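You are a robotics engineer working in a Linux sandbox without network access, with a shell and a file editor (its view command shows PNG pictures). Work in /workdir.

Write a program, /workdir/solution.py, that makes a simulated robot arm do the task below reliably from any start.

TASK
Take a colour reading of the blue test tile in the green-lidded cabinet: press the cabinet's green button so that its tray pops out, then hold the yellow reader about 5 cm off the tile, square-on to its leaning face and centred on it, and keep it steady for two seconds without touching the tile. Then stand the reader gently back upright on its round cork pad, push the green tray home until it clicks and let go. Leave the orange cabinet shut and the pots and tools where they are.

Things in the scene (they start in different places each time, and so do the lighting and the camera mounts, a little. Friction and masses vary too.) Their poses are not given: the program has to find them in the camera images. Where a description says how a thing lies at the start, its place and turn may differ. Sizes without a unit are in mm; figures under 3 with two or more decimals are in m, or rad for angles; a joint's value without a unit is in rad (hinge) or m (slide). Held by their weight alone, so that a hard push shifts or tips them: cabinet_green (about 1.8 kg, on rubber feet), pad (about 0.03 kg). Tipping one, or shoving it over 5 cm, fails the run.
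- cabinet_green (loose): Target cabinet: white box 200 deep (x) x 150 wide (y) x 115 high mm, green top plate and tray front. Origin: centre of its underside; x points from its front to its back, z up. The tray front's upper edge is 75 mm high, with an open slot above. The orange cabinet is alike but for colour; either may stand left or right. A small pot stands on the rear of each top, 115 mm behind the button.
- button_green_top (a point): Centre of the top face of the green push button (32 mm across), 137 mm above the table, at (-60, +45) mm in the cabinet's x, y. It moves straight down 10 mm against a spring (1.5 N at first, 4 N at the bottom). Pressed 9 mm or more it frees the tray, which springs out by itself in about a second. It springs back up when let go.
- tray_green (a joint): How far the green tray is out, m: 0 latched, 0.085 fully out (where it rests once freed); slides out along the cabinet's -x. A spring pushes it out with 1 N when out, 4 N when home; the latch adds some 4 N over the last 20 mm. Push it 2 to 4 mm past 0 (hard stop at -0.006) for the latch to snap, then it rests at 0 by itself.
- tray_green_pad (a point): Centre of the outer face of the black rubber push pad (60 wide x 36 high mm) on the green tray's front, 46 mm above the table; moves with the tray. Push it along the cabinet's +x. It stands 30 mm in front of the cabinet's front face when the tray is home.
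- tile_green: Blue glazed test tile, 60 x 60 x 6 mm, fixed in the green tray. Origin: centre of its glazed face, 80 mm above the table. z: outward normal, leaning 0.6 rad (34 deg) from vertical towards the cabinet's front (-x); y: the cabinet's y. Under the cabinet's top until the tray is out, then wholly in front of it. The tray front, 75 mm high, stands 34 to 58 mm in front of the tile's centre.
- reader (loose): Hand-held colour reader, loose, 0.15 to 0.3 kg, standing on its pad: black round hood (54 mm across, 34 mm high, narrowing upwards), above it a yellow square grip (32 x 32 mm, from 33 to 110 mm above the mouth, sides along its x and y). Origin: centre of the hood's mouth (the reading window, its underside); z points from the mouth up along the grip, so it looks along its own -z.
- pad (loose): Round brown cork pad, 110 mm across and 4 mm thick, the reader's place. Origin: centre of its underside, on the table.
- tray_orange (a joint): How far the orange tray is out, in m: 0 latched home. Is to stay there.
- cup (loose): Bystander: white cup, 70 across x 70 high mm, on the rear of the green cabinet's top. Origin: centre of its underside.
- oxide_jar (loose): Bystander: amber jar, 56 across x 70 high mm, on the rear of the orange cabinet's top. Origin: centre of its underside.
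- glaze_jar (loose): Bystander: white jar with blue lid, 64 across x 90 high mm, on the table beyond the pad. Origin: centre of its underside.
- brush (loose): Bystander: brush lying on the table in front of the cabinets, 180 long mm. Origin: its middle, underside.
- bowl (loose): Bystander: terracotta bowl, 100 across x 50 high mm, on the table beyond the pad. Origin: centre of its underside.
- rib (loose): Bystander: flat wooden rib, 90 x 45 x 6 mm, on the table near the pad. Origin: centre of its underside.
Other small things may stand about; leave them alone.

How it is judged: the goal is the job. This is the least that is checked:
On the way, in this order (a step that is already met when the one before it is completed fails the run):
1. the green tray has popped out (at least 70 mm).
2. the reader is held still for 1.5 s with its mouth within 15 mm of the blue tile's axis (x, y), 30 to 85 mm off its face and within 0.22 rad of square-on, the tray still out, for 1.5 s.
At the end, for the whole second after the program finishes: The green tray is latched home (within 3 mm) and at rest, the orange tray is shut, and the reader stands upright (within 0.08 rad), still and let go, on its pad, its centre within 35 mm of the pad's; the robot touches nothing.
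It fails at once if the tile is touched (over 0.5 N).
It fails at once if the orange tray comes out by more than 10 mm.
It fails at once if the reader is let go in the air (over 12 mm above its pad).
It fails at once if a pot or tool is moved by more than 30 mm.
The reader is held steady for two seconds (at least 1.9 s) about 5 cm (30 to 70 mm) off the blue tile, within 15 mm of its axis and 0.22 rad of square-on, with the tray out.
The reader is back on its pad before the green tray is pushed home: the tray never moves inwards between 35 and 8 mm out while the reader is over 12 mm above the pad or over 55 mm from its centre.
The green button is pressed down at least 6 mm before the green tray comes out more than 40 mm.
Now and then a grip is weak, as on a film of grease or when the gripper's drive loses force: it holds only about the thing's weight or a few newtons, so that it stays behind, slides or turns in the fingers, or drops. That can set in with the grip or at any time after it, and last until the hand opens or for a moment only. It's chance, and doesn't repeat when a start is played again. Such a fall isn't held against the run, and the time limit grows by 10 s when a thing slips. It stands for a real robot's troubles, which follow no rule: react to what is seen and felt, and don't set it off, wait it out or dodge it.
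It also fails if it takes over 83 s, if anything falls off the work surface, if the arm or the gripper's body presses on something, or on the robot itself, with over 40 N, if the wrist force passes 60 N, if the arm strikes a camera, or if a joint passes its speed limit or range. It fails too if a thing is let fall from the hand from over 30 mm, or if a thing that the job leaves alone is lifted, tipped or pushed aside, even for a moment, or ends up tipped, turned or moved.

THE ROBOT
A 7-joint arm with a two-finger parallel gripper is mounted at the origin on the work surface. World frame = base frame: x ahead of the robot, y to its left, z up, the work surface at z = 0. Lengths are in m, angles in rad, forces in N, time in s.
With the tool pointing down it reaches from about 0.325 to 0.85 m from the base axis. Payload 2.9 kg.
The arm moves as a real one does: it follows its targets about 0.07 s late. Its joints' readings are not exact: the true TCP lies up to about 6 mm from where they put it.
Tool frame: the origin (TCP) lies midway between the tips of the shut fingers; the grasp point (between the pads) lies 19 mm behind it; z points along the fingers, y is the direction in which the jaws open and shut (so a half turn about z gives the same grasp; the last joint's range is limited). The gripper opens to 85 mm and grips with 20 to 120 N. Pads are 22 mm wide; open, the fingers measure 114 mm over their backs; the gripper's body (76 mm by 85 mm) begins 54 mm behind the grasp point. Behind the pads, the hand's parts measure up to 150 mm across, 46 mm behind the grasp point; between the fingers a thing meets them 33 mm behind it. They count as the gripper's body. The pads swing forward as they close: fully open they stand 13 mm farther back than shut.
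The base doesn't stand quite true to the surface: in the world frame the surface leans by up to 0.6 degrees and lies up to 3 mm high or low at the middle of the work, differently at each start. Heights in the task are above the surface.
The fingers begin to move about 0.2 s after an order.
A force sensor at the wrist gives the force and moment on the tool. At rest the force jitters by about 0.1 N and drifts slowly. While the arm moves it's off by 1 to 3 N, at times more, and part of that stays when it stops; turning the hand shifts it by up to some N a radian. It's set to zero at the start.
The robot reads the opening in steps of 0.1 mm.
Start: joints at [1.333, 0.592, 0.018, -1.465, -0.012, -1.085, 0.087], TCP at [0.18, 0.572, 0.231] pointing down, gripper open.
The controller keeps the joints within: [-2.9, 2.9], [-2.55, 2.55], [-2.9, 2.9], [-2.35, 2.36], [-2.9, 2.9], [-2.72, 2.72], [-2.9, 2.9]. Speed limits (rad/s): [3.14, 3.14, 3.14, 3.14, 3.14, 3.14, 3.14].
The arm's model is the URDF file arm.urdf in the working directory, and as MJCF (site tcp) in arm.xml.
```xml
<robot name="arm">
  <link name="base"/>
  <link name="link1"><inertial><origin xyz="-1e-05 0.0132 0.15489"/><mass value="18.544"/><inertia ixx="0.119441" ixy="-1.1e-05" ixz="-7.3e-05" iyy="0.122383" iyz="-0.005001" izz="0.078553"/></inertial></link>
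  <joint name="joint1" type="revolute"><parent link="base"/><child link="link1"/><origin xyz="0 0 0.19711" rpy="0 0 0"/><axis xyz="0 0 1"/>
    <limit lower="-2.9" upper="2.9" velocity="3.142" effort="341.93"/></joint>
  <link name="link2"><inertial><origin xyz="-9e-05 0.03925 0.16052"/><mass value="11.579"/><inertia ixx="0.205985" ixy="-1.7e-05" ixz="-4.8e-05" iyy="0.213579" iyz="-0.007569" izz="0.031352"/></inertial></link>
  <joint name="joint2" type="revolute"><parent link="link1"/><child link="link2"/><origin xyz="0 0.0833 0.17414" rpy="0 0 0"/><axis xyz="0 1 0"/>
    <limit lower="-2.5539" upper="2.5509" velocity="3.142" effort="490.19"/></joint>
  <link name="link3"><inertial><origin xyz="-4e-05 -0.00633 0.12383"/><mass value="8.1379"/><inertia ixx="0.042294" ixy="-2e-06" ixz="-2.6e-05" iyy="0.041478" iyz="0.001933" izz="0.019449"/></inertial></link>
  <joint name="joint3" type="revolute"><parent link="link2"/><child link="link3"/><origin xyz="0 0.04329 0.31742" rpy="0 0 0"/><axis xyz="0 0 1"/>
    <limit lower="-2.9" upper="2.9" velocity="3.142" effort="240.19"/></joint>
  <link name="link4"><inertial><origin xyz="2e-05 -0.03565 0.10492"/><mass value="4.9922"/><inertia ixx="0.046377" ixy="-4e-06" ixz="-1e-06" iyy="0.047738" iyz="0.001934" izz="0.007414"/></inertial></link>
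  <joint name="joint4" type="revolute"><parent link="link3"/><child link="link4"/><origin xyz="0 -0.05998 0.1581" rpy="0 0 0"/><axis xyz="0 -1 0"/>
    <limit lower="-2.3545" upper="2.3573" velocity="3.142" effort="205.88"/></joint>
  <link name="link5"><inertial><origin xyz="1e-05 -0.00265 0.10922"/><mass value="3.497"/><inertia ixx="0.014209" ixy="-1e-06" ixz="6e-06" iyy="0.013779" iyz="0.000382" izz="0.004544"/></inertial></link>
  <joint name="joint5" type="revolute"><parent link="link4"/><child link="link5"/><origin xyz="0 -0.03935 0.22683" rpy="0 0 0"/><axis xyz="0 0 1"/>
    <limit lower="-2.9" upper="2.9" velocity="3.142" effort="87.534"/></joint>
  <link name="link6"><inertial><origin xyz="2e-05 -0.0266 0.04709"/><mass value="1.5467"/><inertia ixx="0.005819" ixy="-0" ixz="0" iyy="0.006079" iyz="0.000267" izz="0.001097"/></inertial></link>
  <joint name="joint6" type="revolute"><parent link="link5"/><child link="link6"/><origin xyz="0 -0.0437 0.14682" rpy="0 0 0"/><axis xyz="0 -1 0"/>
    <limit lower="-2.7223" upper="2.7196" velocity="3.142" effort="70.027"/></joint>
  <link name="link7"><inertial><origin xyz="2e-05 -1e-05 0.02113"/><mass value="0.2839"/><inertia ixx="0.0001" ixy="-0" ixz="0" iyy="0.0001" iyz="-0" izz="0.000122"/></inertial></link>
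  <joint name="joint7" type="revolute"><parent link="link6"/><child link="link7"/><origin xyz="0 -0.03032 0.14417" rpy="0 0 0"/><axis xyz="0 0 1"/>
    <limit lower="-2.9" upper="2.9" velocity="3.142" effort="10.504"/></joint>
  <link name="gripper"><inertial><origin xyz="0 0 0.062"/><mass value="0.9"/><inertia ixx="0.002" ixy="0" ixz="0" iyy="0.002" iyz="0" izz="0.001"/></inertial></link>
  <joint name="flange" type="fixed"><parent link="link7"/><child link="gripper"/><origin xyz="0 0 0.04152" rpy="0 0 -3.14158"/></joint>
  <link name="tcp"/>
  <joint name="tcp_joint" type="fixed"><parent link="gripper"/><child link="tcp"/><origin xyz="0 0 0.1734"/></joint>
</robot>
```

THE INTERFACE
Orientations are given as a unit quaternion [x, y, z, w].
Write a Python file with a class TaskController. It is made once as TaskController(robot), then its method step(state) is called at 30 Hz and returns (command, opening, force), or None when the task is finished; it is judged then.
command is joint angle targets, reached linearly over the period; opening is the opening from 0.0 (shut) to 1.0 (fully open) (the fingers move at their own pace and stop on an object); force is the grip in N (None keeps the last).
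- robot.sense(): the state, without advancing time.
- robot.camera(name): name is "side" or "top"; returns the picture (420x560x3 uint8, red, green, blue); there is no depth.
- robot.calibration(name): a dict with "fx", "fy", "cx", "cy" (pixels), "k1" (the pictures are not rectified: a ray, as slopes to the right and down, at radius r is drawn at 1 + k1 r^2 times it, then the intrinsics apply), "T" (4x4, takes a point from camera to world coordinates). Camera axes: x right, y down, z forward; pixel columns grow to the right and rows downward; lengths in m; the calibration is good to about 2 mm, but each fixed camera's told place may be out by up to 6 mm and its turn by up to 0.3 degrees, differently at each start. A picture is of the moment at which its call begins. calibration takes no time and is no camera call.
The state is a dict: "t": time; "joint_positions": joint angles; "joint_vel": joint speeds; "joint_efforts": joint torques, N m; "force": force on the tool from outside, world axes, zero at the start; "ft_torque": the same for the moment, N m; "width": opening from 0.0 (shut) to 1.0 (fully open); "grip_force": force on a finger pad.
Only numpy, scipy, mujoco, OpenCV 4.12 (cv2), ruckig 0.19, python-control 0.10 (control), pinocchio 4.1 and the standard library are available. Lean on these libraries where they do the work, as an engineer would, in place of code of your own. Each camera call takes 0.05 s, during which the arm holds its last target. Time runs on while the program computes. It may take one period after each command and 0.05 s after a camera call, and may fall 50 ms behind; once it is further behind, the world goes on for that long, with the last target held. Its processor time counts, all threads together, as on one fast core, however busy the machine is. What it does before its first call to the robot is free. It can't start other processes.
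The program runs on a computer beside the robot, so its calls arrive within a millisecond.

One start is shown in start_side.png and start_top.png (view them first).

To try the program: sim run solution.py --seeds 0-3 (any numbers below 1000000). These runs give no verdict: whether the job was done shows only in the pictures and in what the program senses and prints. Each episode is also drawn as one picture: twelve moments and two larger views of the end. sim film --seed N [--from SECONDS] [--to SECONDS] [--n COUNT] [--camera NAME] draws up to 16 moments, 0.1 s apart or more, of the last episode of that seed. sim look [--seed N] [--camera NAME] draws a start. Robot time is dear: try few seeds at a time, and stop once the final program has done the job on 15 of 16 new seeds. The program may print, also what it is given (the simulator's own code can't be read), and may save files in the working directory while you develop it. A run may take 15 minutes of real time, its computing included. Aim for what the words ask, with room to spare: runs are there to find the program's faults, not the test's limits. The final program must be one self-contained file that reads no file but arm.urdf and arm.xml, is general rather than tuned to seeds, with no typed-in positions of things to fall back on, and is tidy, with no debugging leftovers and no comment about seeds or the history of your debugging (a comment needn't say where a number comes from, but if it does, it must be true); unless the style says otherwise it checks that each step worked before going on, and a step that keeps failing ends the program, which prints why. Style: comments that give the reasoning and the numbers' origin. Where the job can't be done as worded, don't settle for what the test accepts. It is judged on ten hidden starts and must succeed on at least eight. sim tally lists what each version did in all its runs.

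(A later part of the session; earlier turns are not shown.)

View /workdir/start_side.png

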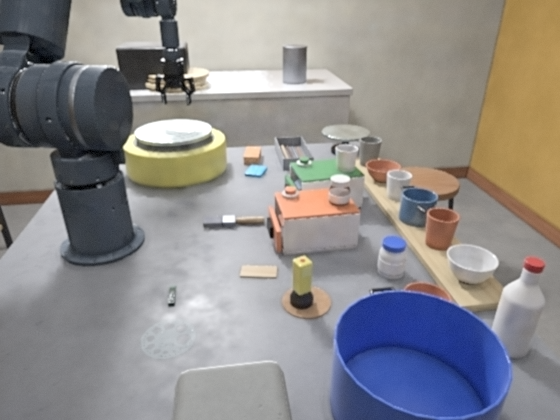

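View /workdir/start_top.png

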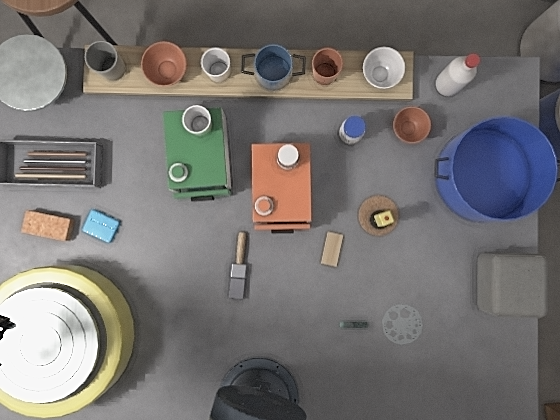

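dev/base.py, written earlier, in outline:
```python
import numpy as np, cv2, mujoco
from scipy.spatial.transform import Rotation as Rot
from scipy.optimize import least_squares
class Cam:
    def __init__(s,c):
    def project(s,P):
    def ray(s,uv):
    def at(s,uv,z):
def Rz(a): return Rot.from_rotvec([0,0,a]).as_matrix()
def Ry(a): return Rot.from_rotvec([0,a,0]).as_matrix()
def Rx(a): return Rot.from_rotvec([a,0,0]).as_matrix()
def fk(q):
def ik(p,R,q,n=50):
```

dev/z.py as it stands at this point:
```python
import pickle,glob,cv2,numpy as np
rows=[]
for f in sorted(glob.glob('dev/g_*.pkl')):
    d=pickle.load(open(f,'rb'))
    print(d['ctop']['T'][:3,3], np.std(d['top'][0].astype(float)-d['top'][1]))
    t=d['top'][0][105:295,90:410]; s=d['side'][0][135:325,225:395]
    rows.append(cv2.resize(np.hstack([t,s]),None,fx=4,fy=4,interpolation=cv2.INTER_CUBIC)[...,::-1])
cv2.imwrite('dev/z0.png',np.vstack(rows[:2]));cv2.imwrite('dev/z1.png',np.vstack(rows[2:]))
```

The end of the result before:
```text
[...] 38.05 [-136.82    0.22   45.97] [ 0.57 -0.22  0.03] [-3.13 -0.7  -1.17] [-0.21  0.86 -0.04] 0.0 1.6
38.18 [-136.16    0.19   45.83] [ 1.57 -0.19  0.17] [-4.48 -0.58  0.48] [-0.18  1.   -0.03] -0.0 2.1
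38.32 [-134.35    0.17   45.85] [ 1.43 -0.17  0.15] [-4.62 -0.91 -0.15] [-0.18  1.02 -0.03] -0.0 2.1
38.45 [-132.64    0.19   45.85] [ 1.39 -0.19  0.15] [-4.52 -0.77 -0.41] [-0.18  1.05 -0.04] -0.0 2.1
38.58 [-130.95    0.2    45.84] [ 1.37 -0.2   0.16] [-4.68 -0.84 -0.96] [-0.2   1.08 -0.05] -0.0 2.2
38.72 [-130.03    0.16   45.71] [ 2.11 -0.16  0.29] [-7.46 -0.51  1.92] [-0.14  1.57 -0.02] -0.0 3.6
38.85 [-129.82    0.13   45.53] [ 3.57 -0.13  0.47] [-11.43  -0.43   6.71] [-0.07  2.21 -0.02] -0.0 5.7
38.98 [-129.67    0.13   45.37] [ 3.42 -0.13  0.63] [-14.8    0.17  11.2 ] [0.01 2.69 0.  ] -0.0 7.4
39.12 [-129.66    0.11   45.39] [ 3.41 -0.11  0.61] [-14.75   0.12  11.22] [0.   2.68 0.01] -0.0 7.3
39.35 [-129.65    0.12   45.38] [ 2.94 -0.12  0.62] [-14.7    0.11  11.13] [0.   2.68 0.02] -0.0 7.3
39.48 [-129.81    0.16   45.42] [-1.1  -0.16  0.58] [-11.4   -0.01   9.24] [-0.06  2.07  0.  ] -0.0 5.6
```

```bash
cd /workdir; python3 - <<'E'
import sys; sys.path.insert(0,'dev')
from base import *; import pickle
rows=[]
for f in ('dev/p_41542.pkl','dev/p_41003.pkl'):
    D=pickle.load(open(f,'rb')); o,a,b,r=D['info']; cam=Cam(D['cal']['top']); row=[]
    for k in ('start','left','pushed','end'):
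        im=D['pics'][k][0]; print(k,crude(im,cam)[:2])
        X,Y=np.meshgrid(np.arange(.13,-.25,-.0005),np.arange(.11,-.11,-.0005),indexing='ij')
        z=.115 if k!='left' else .08
        P=np.stack([X,Y,0*X+z],-1)@Rz(a).T+np.r_[o,0]; u=cam.project(P).astype('f4')
        w=cv2.remap(im,u[...,0],u[...,1],cv2.INTER_CUBIC)[...,::-1].copy()
        for x in(.1,-.1,-.157,-.215): cv2.line(w,(0,int((.13-x)*2000)),(440,int((.13-x)*2000)),(0,0,255))
        for y in(.075,0,-.075): cv2.line(w,(int((.11-y)*2000),0),(int((.11-y)*2000),760),(0,0,255))
        row.append(w)
    rows.append(np.hstack(row))
cv2.imwrite('dev/z.png',np.vstack(rows))
E
```

View /workdir/dev/z.png

```text
start (array([0.59235817, 0.30365364]), np.float64(-0.18097817451158793))
left (array([0.59289434, 0.30361451]), np.float64(-0.18186234399349477))
pushed (array([0.62446558, 0.29740088]), np.float64(-0.1845774367248305))
end (array([0.62446558, 0.29740088]), np.float64(-0.1845774367248305))
start (array([0.6664129 , 0.02573152]), np.float64(0.16502004720664265))
left (array([0.66641978, 0.02596614]), np.float64(0.1611256235208357))
pushed (array([0.66654526, 0.02597764]), np.float64(0.1633290231382264))
end (array([0.6664131 , 0.02616793]), np.float64(0.1602818342189578))
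```

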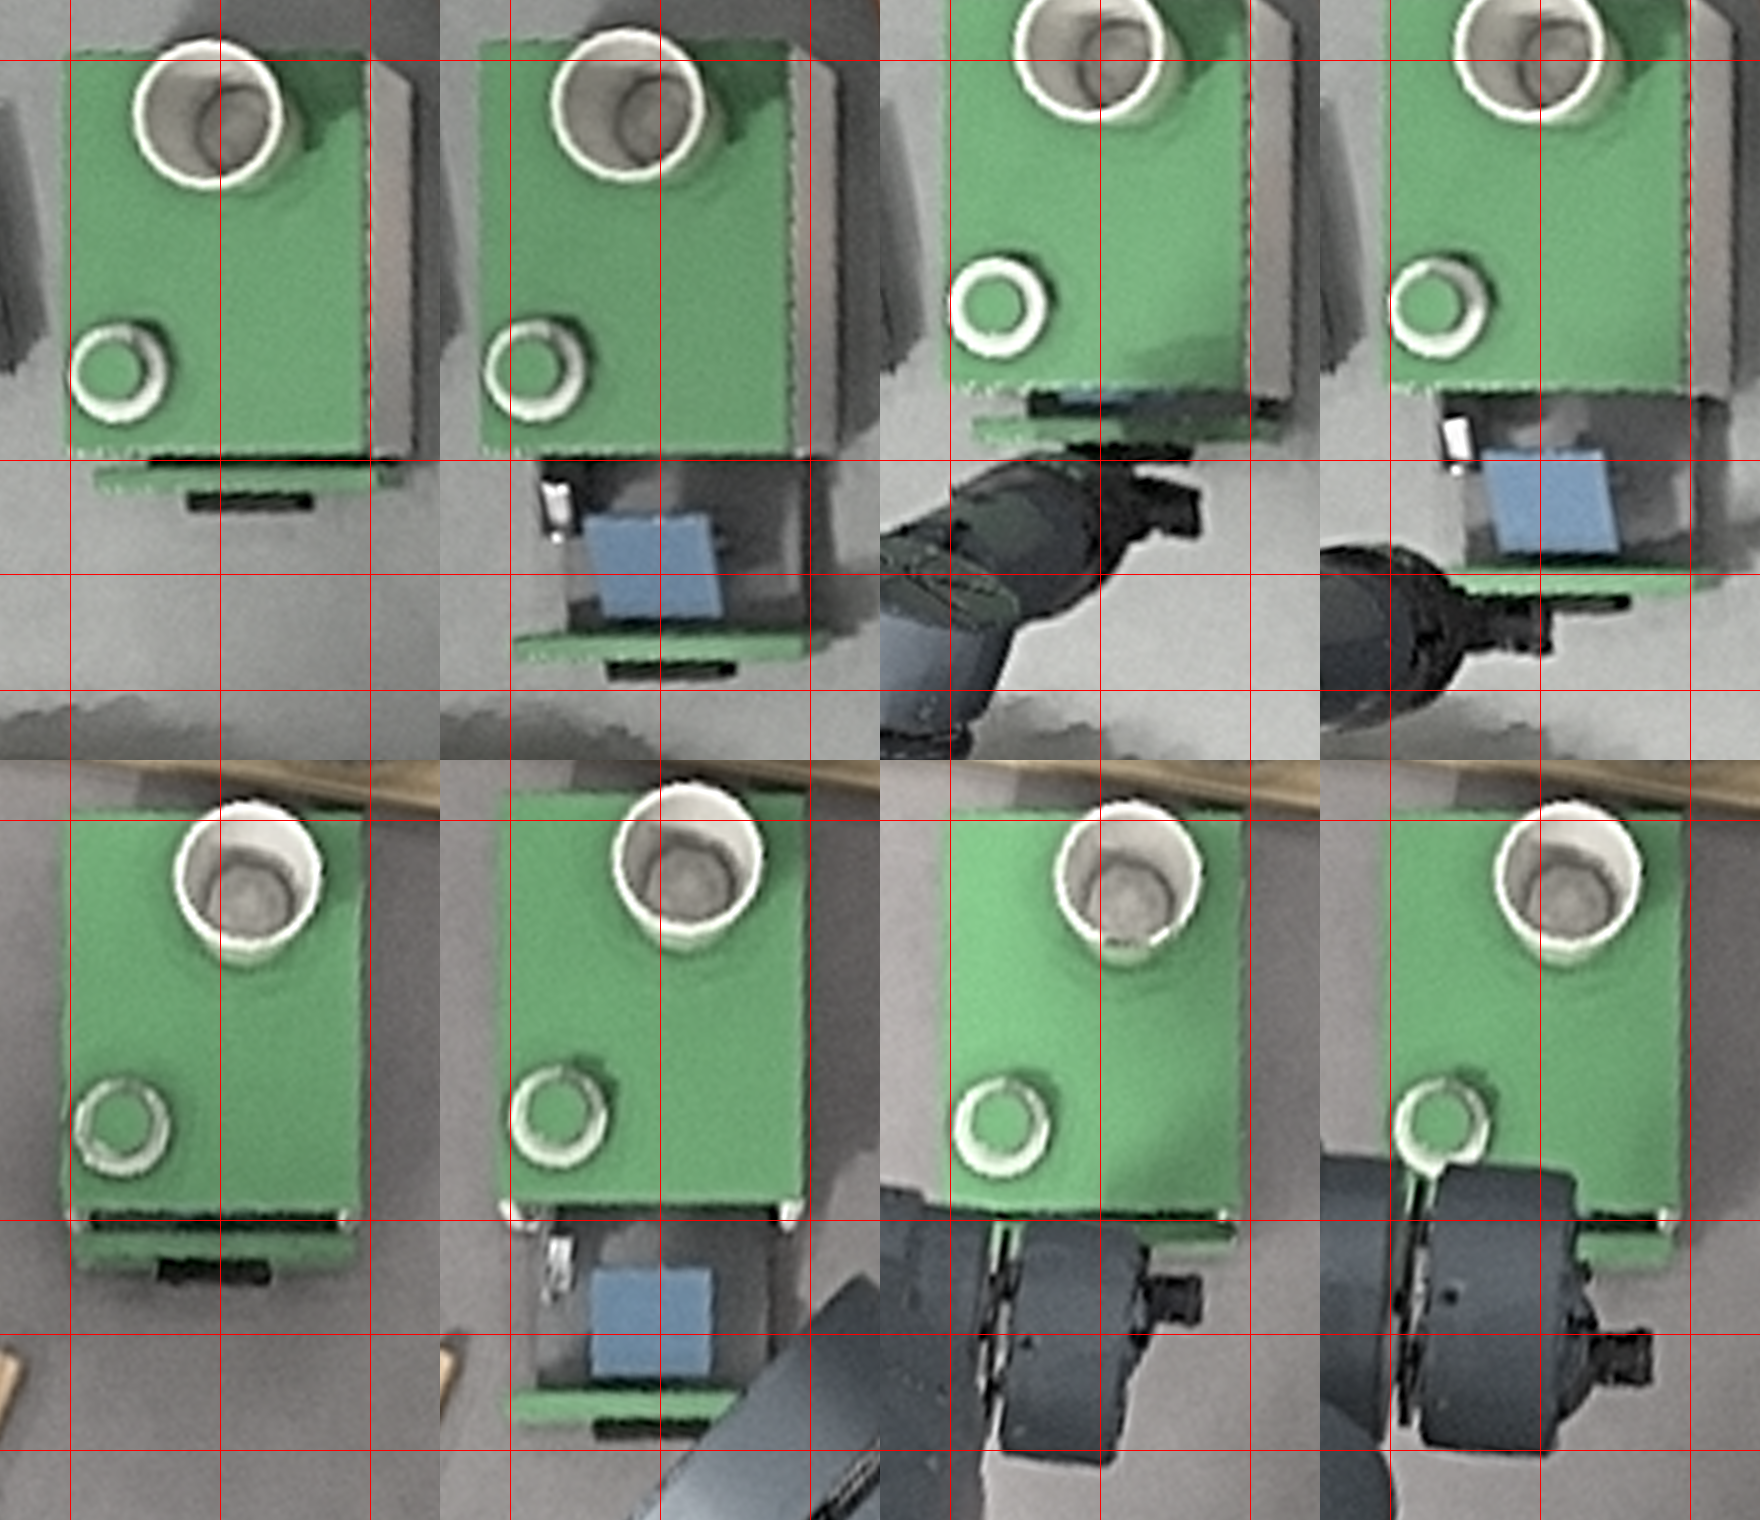

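```bash
cd /workdir; cat > dev/col.py <<'E'
import sys; sys.path.insert(0,'dev')
from base import *; import pickle
def norm(im):
    f=cv2.GaussianBlur(im.astype('f4'),(0,0),0.6); return f/np.median(f[200:400:4,100:400:4].reshape(-1,3),0)
def yel(f):
    R,G,B=f[...,0],f[...,1],f[...,2]; return np.clip(((G-B-abs(R-1.08*G))/(G+.2)-.05)/.28,0,1)
def dark(f): return np.clip((.66-f.max(-1))/.3,0,1)
def cork(f):
    R,G,B=f[...,0],f[...,1],f[...,2]; return np.clip((R-B)/(G+.2)/.45,0,1)
t=[]
for s in range(12):
    col=[]
    for c,y0,x0 in(('top',190,310),('side',230,210)):
        im=cv2.imread(f'dev/looks/{c}_{s}.png')[...,::-1]; f=norm(im); sl=np.s_[y0:y0+110,x0:x0+120]
        col+= [im[sl][...,::-1],(np.dstack([dark(f),yel(f),cork(f)*.6])[sl]*255).astype('u1')]
    t.append(np.hstack(col))
cv2.imwrite('dev/z.png',cv2.resize(np.vstack([np.hstack(t[i:i+2]) for i in range(0,12,2)]),None,fx=2,fy=2,interpolation=cv2.INTER_NEAREST))
E
python3 dev/col.py
```

View /workdir/dev/z.png

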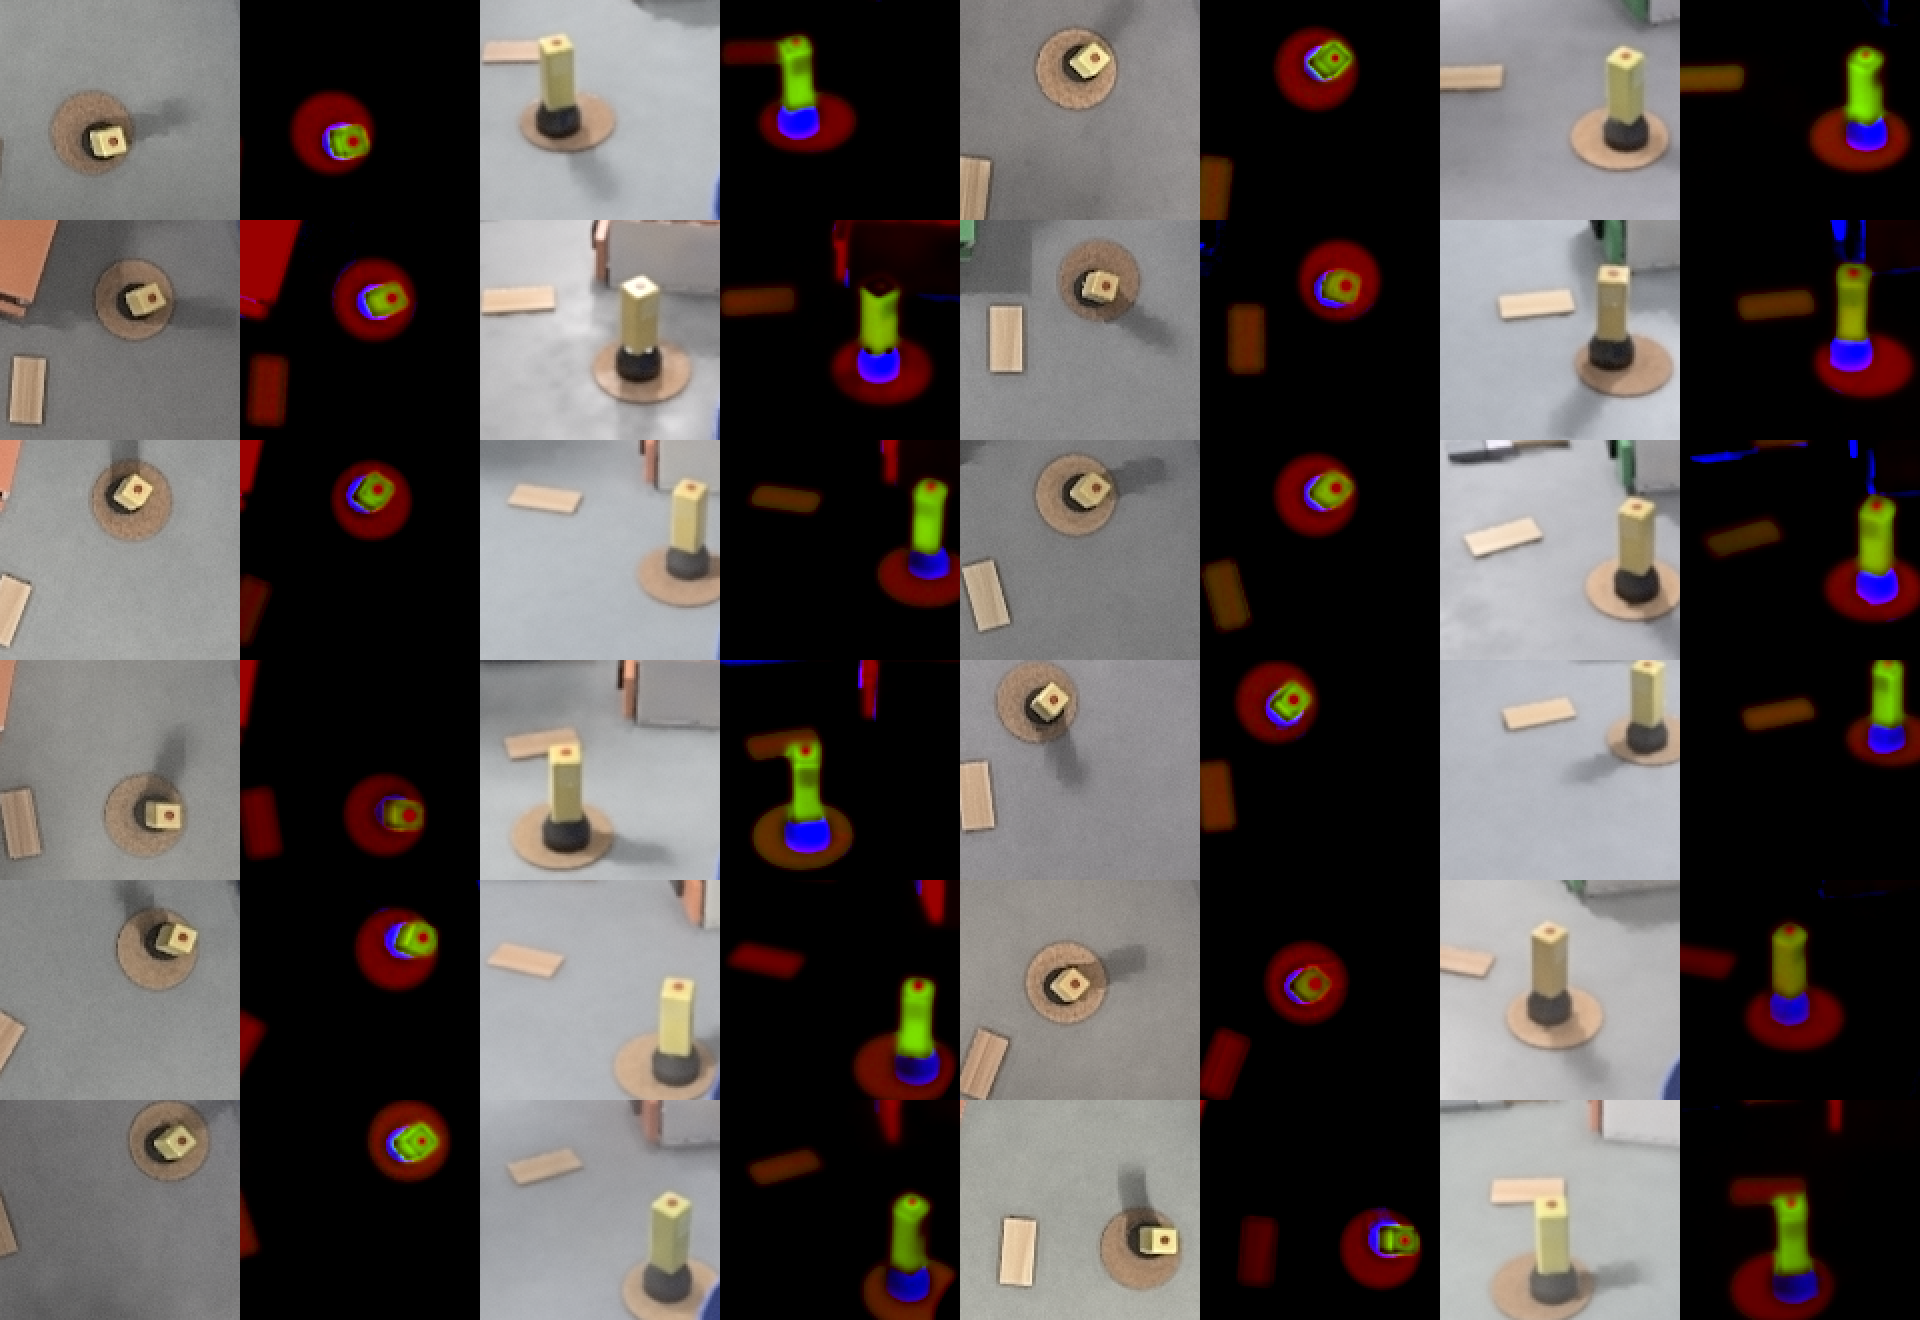

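```bash
cd /workdir; for s in $(seq 12 35); do for c in top side; do sim look --seed $s --camera $c | tail -1 >/tmp/o; mv $(cut -d' ' -f2 /tmp/o) dev/looks/${c}_$s.png; done; done; python3 - <<'E'
import sys; sys.path.insert(0,'dev')
from base import *
import matplotlib; matplotlib.use('agg'); import matplotlib.pyplot as plt
def norm(im):
    f=cv2.GaussianBlur(im.astype('f4'),(0,0),0.6); return f/np.median(f[200:400:4,100:400:4].reshape(-1,3),0)
fig,ax=plt.subplots(6,6,figsize=(19,16))
for s in range(18):
  for j,(c,y0,x0) in enumerate((('top',190,290),('side',245,215))):
    im=cv2.imread(f'dev/looks/{c}_{s}.png')[...,::-1]; f=norm(im)[y0:y0+100,x0:x0+130].reshape(-1,3); R,G,B=f.T
    A=ax.flat[s*2+j]; A.scatter((R-G)/(G+.2),(G-B)/(G+.2),c=im[y0:y0+100,x0:x0+130].reshape(-1,3)/255,s=3); A.set_xlim(-.1,.45); A.set_ylim(0,.6); A.set_title(f'{c}{s}'); A.grid()
plt.tight_layout(); plt.savefig('dev/z.png',dpi=95)
im=[cv2.imread(f'dev/looks/top_{s}.png')[60:340,60:480] for s in range(12,36)]
cv2.imwrite('dev/z0.png',np.vstack([np.hstack(im[i*4:i*4+4]) for i in range(6)]))
E
```

View /workdir/dev/z.png

View /workdir/dev/z0.png

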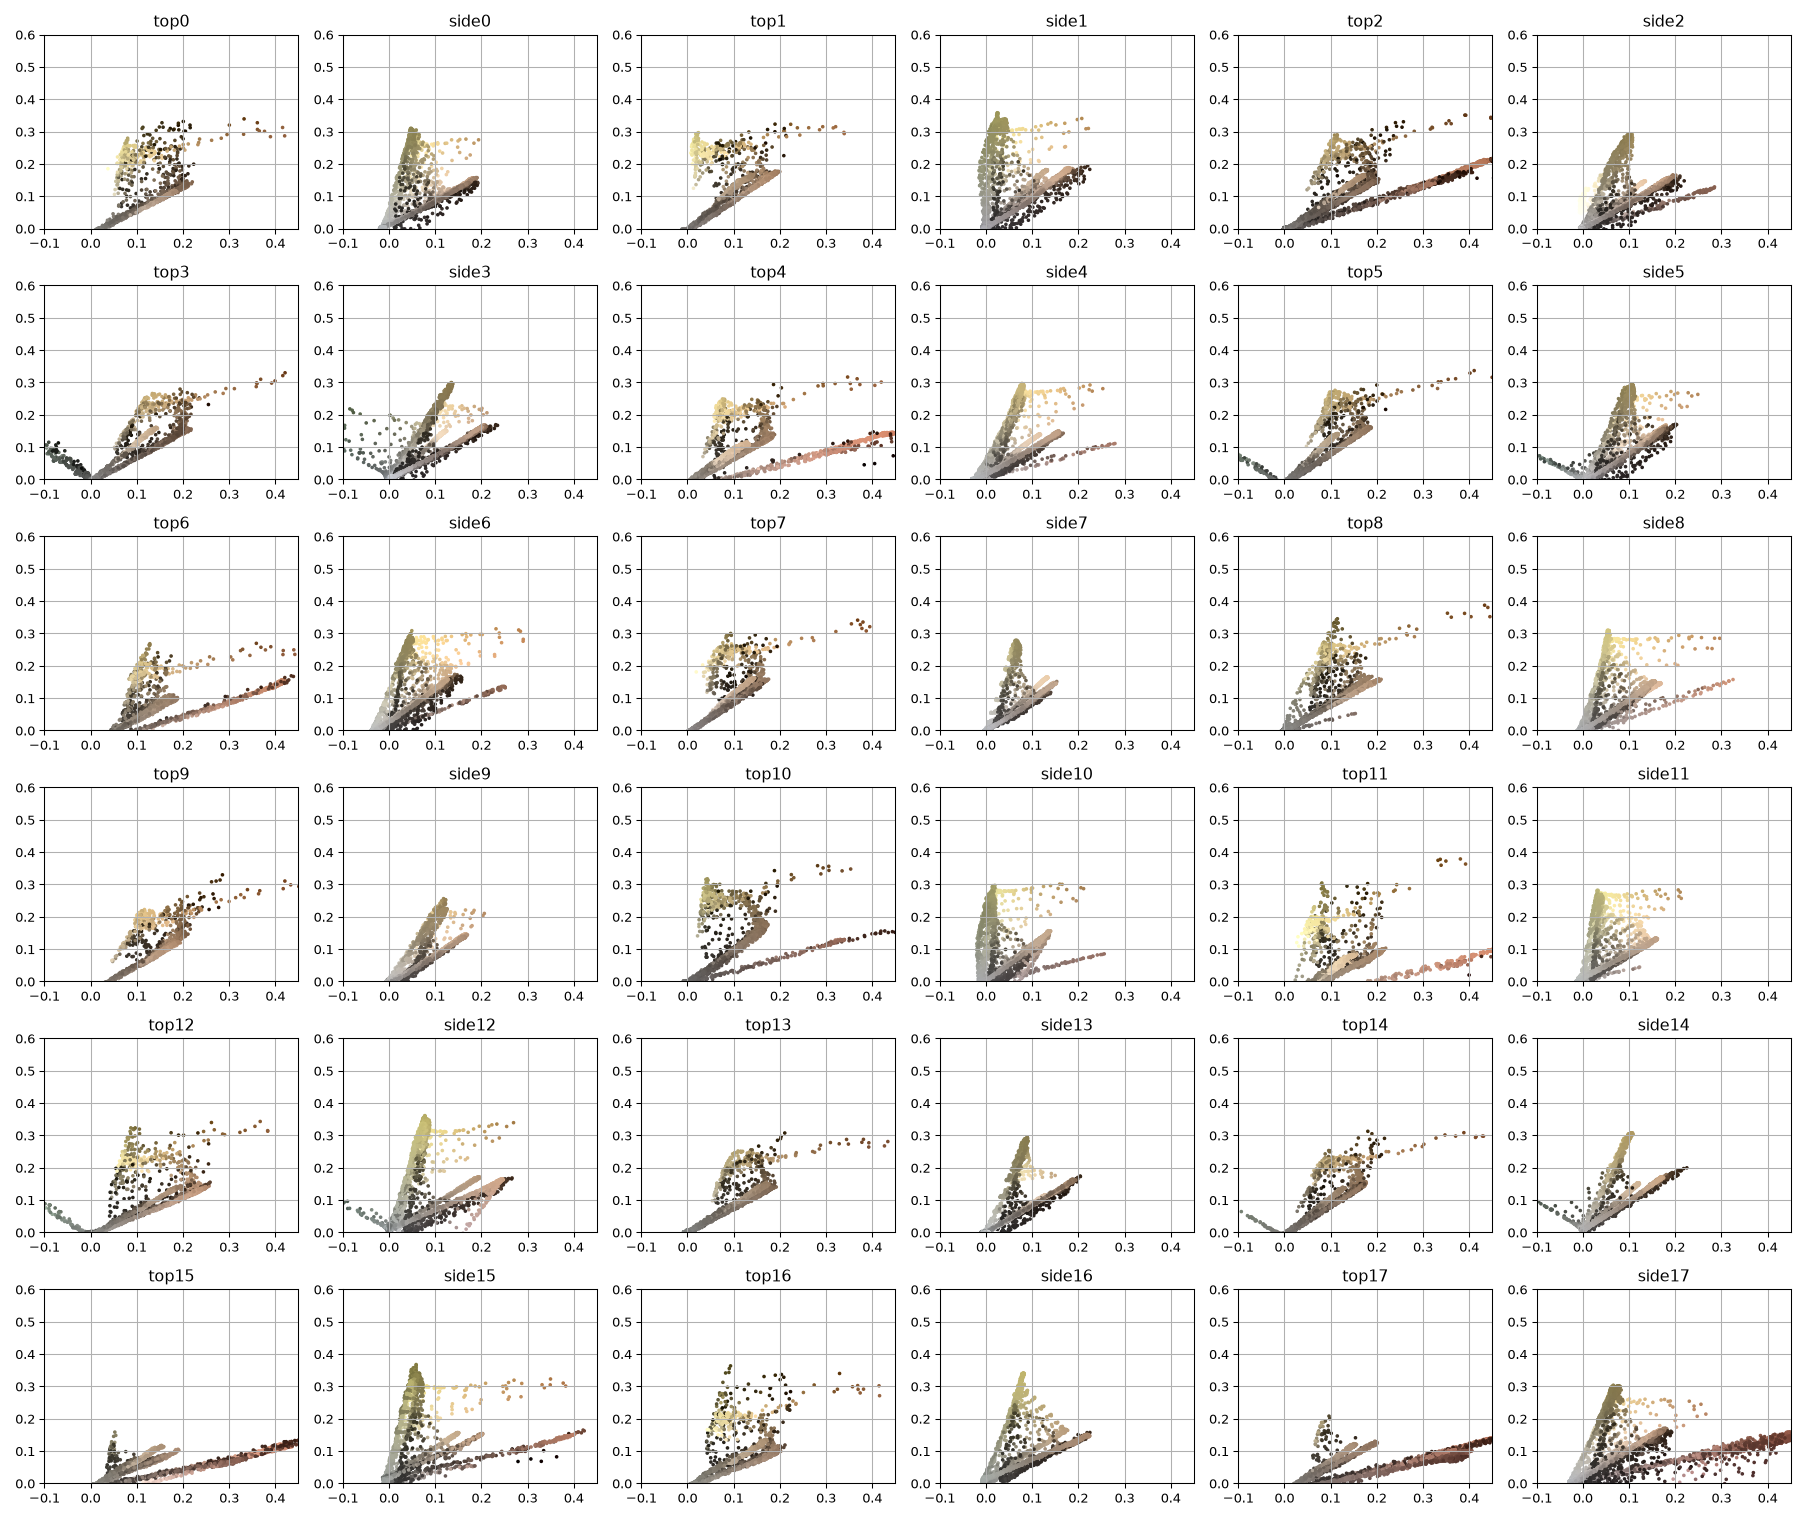

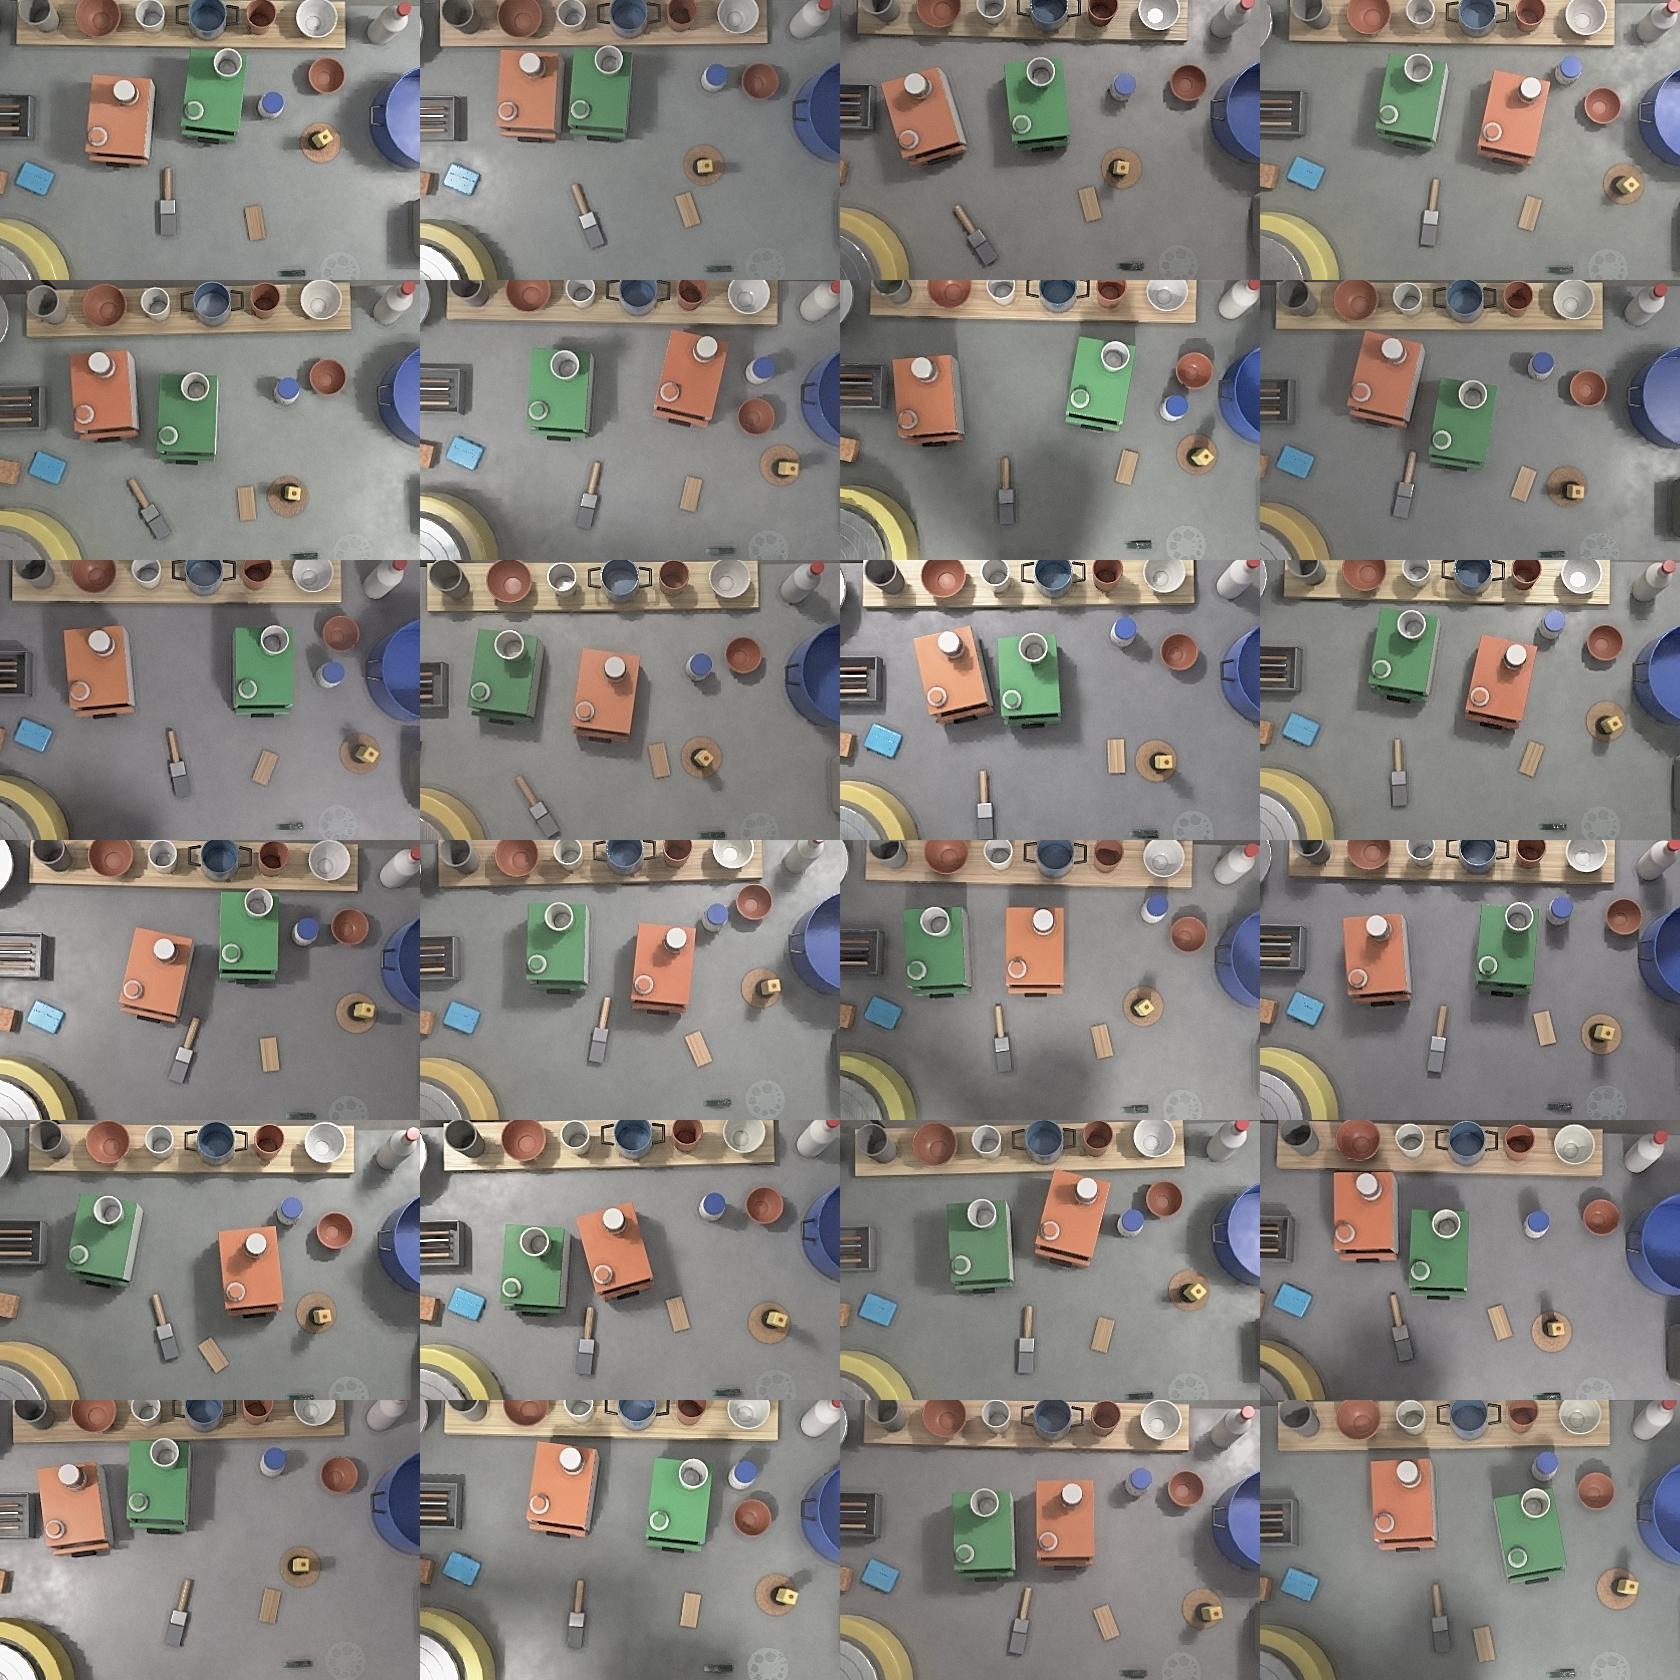

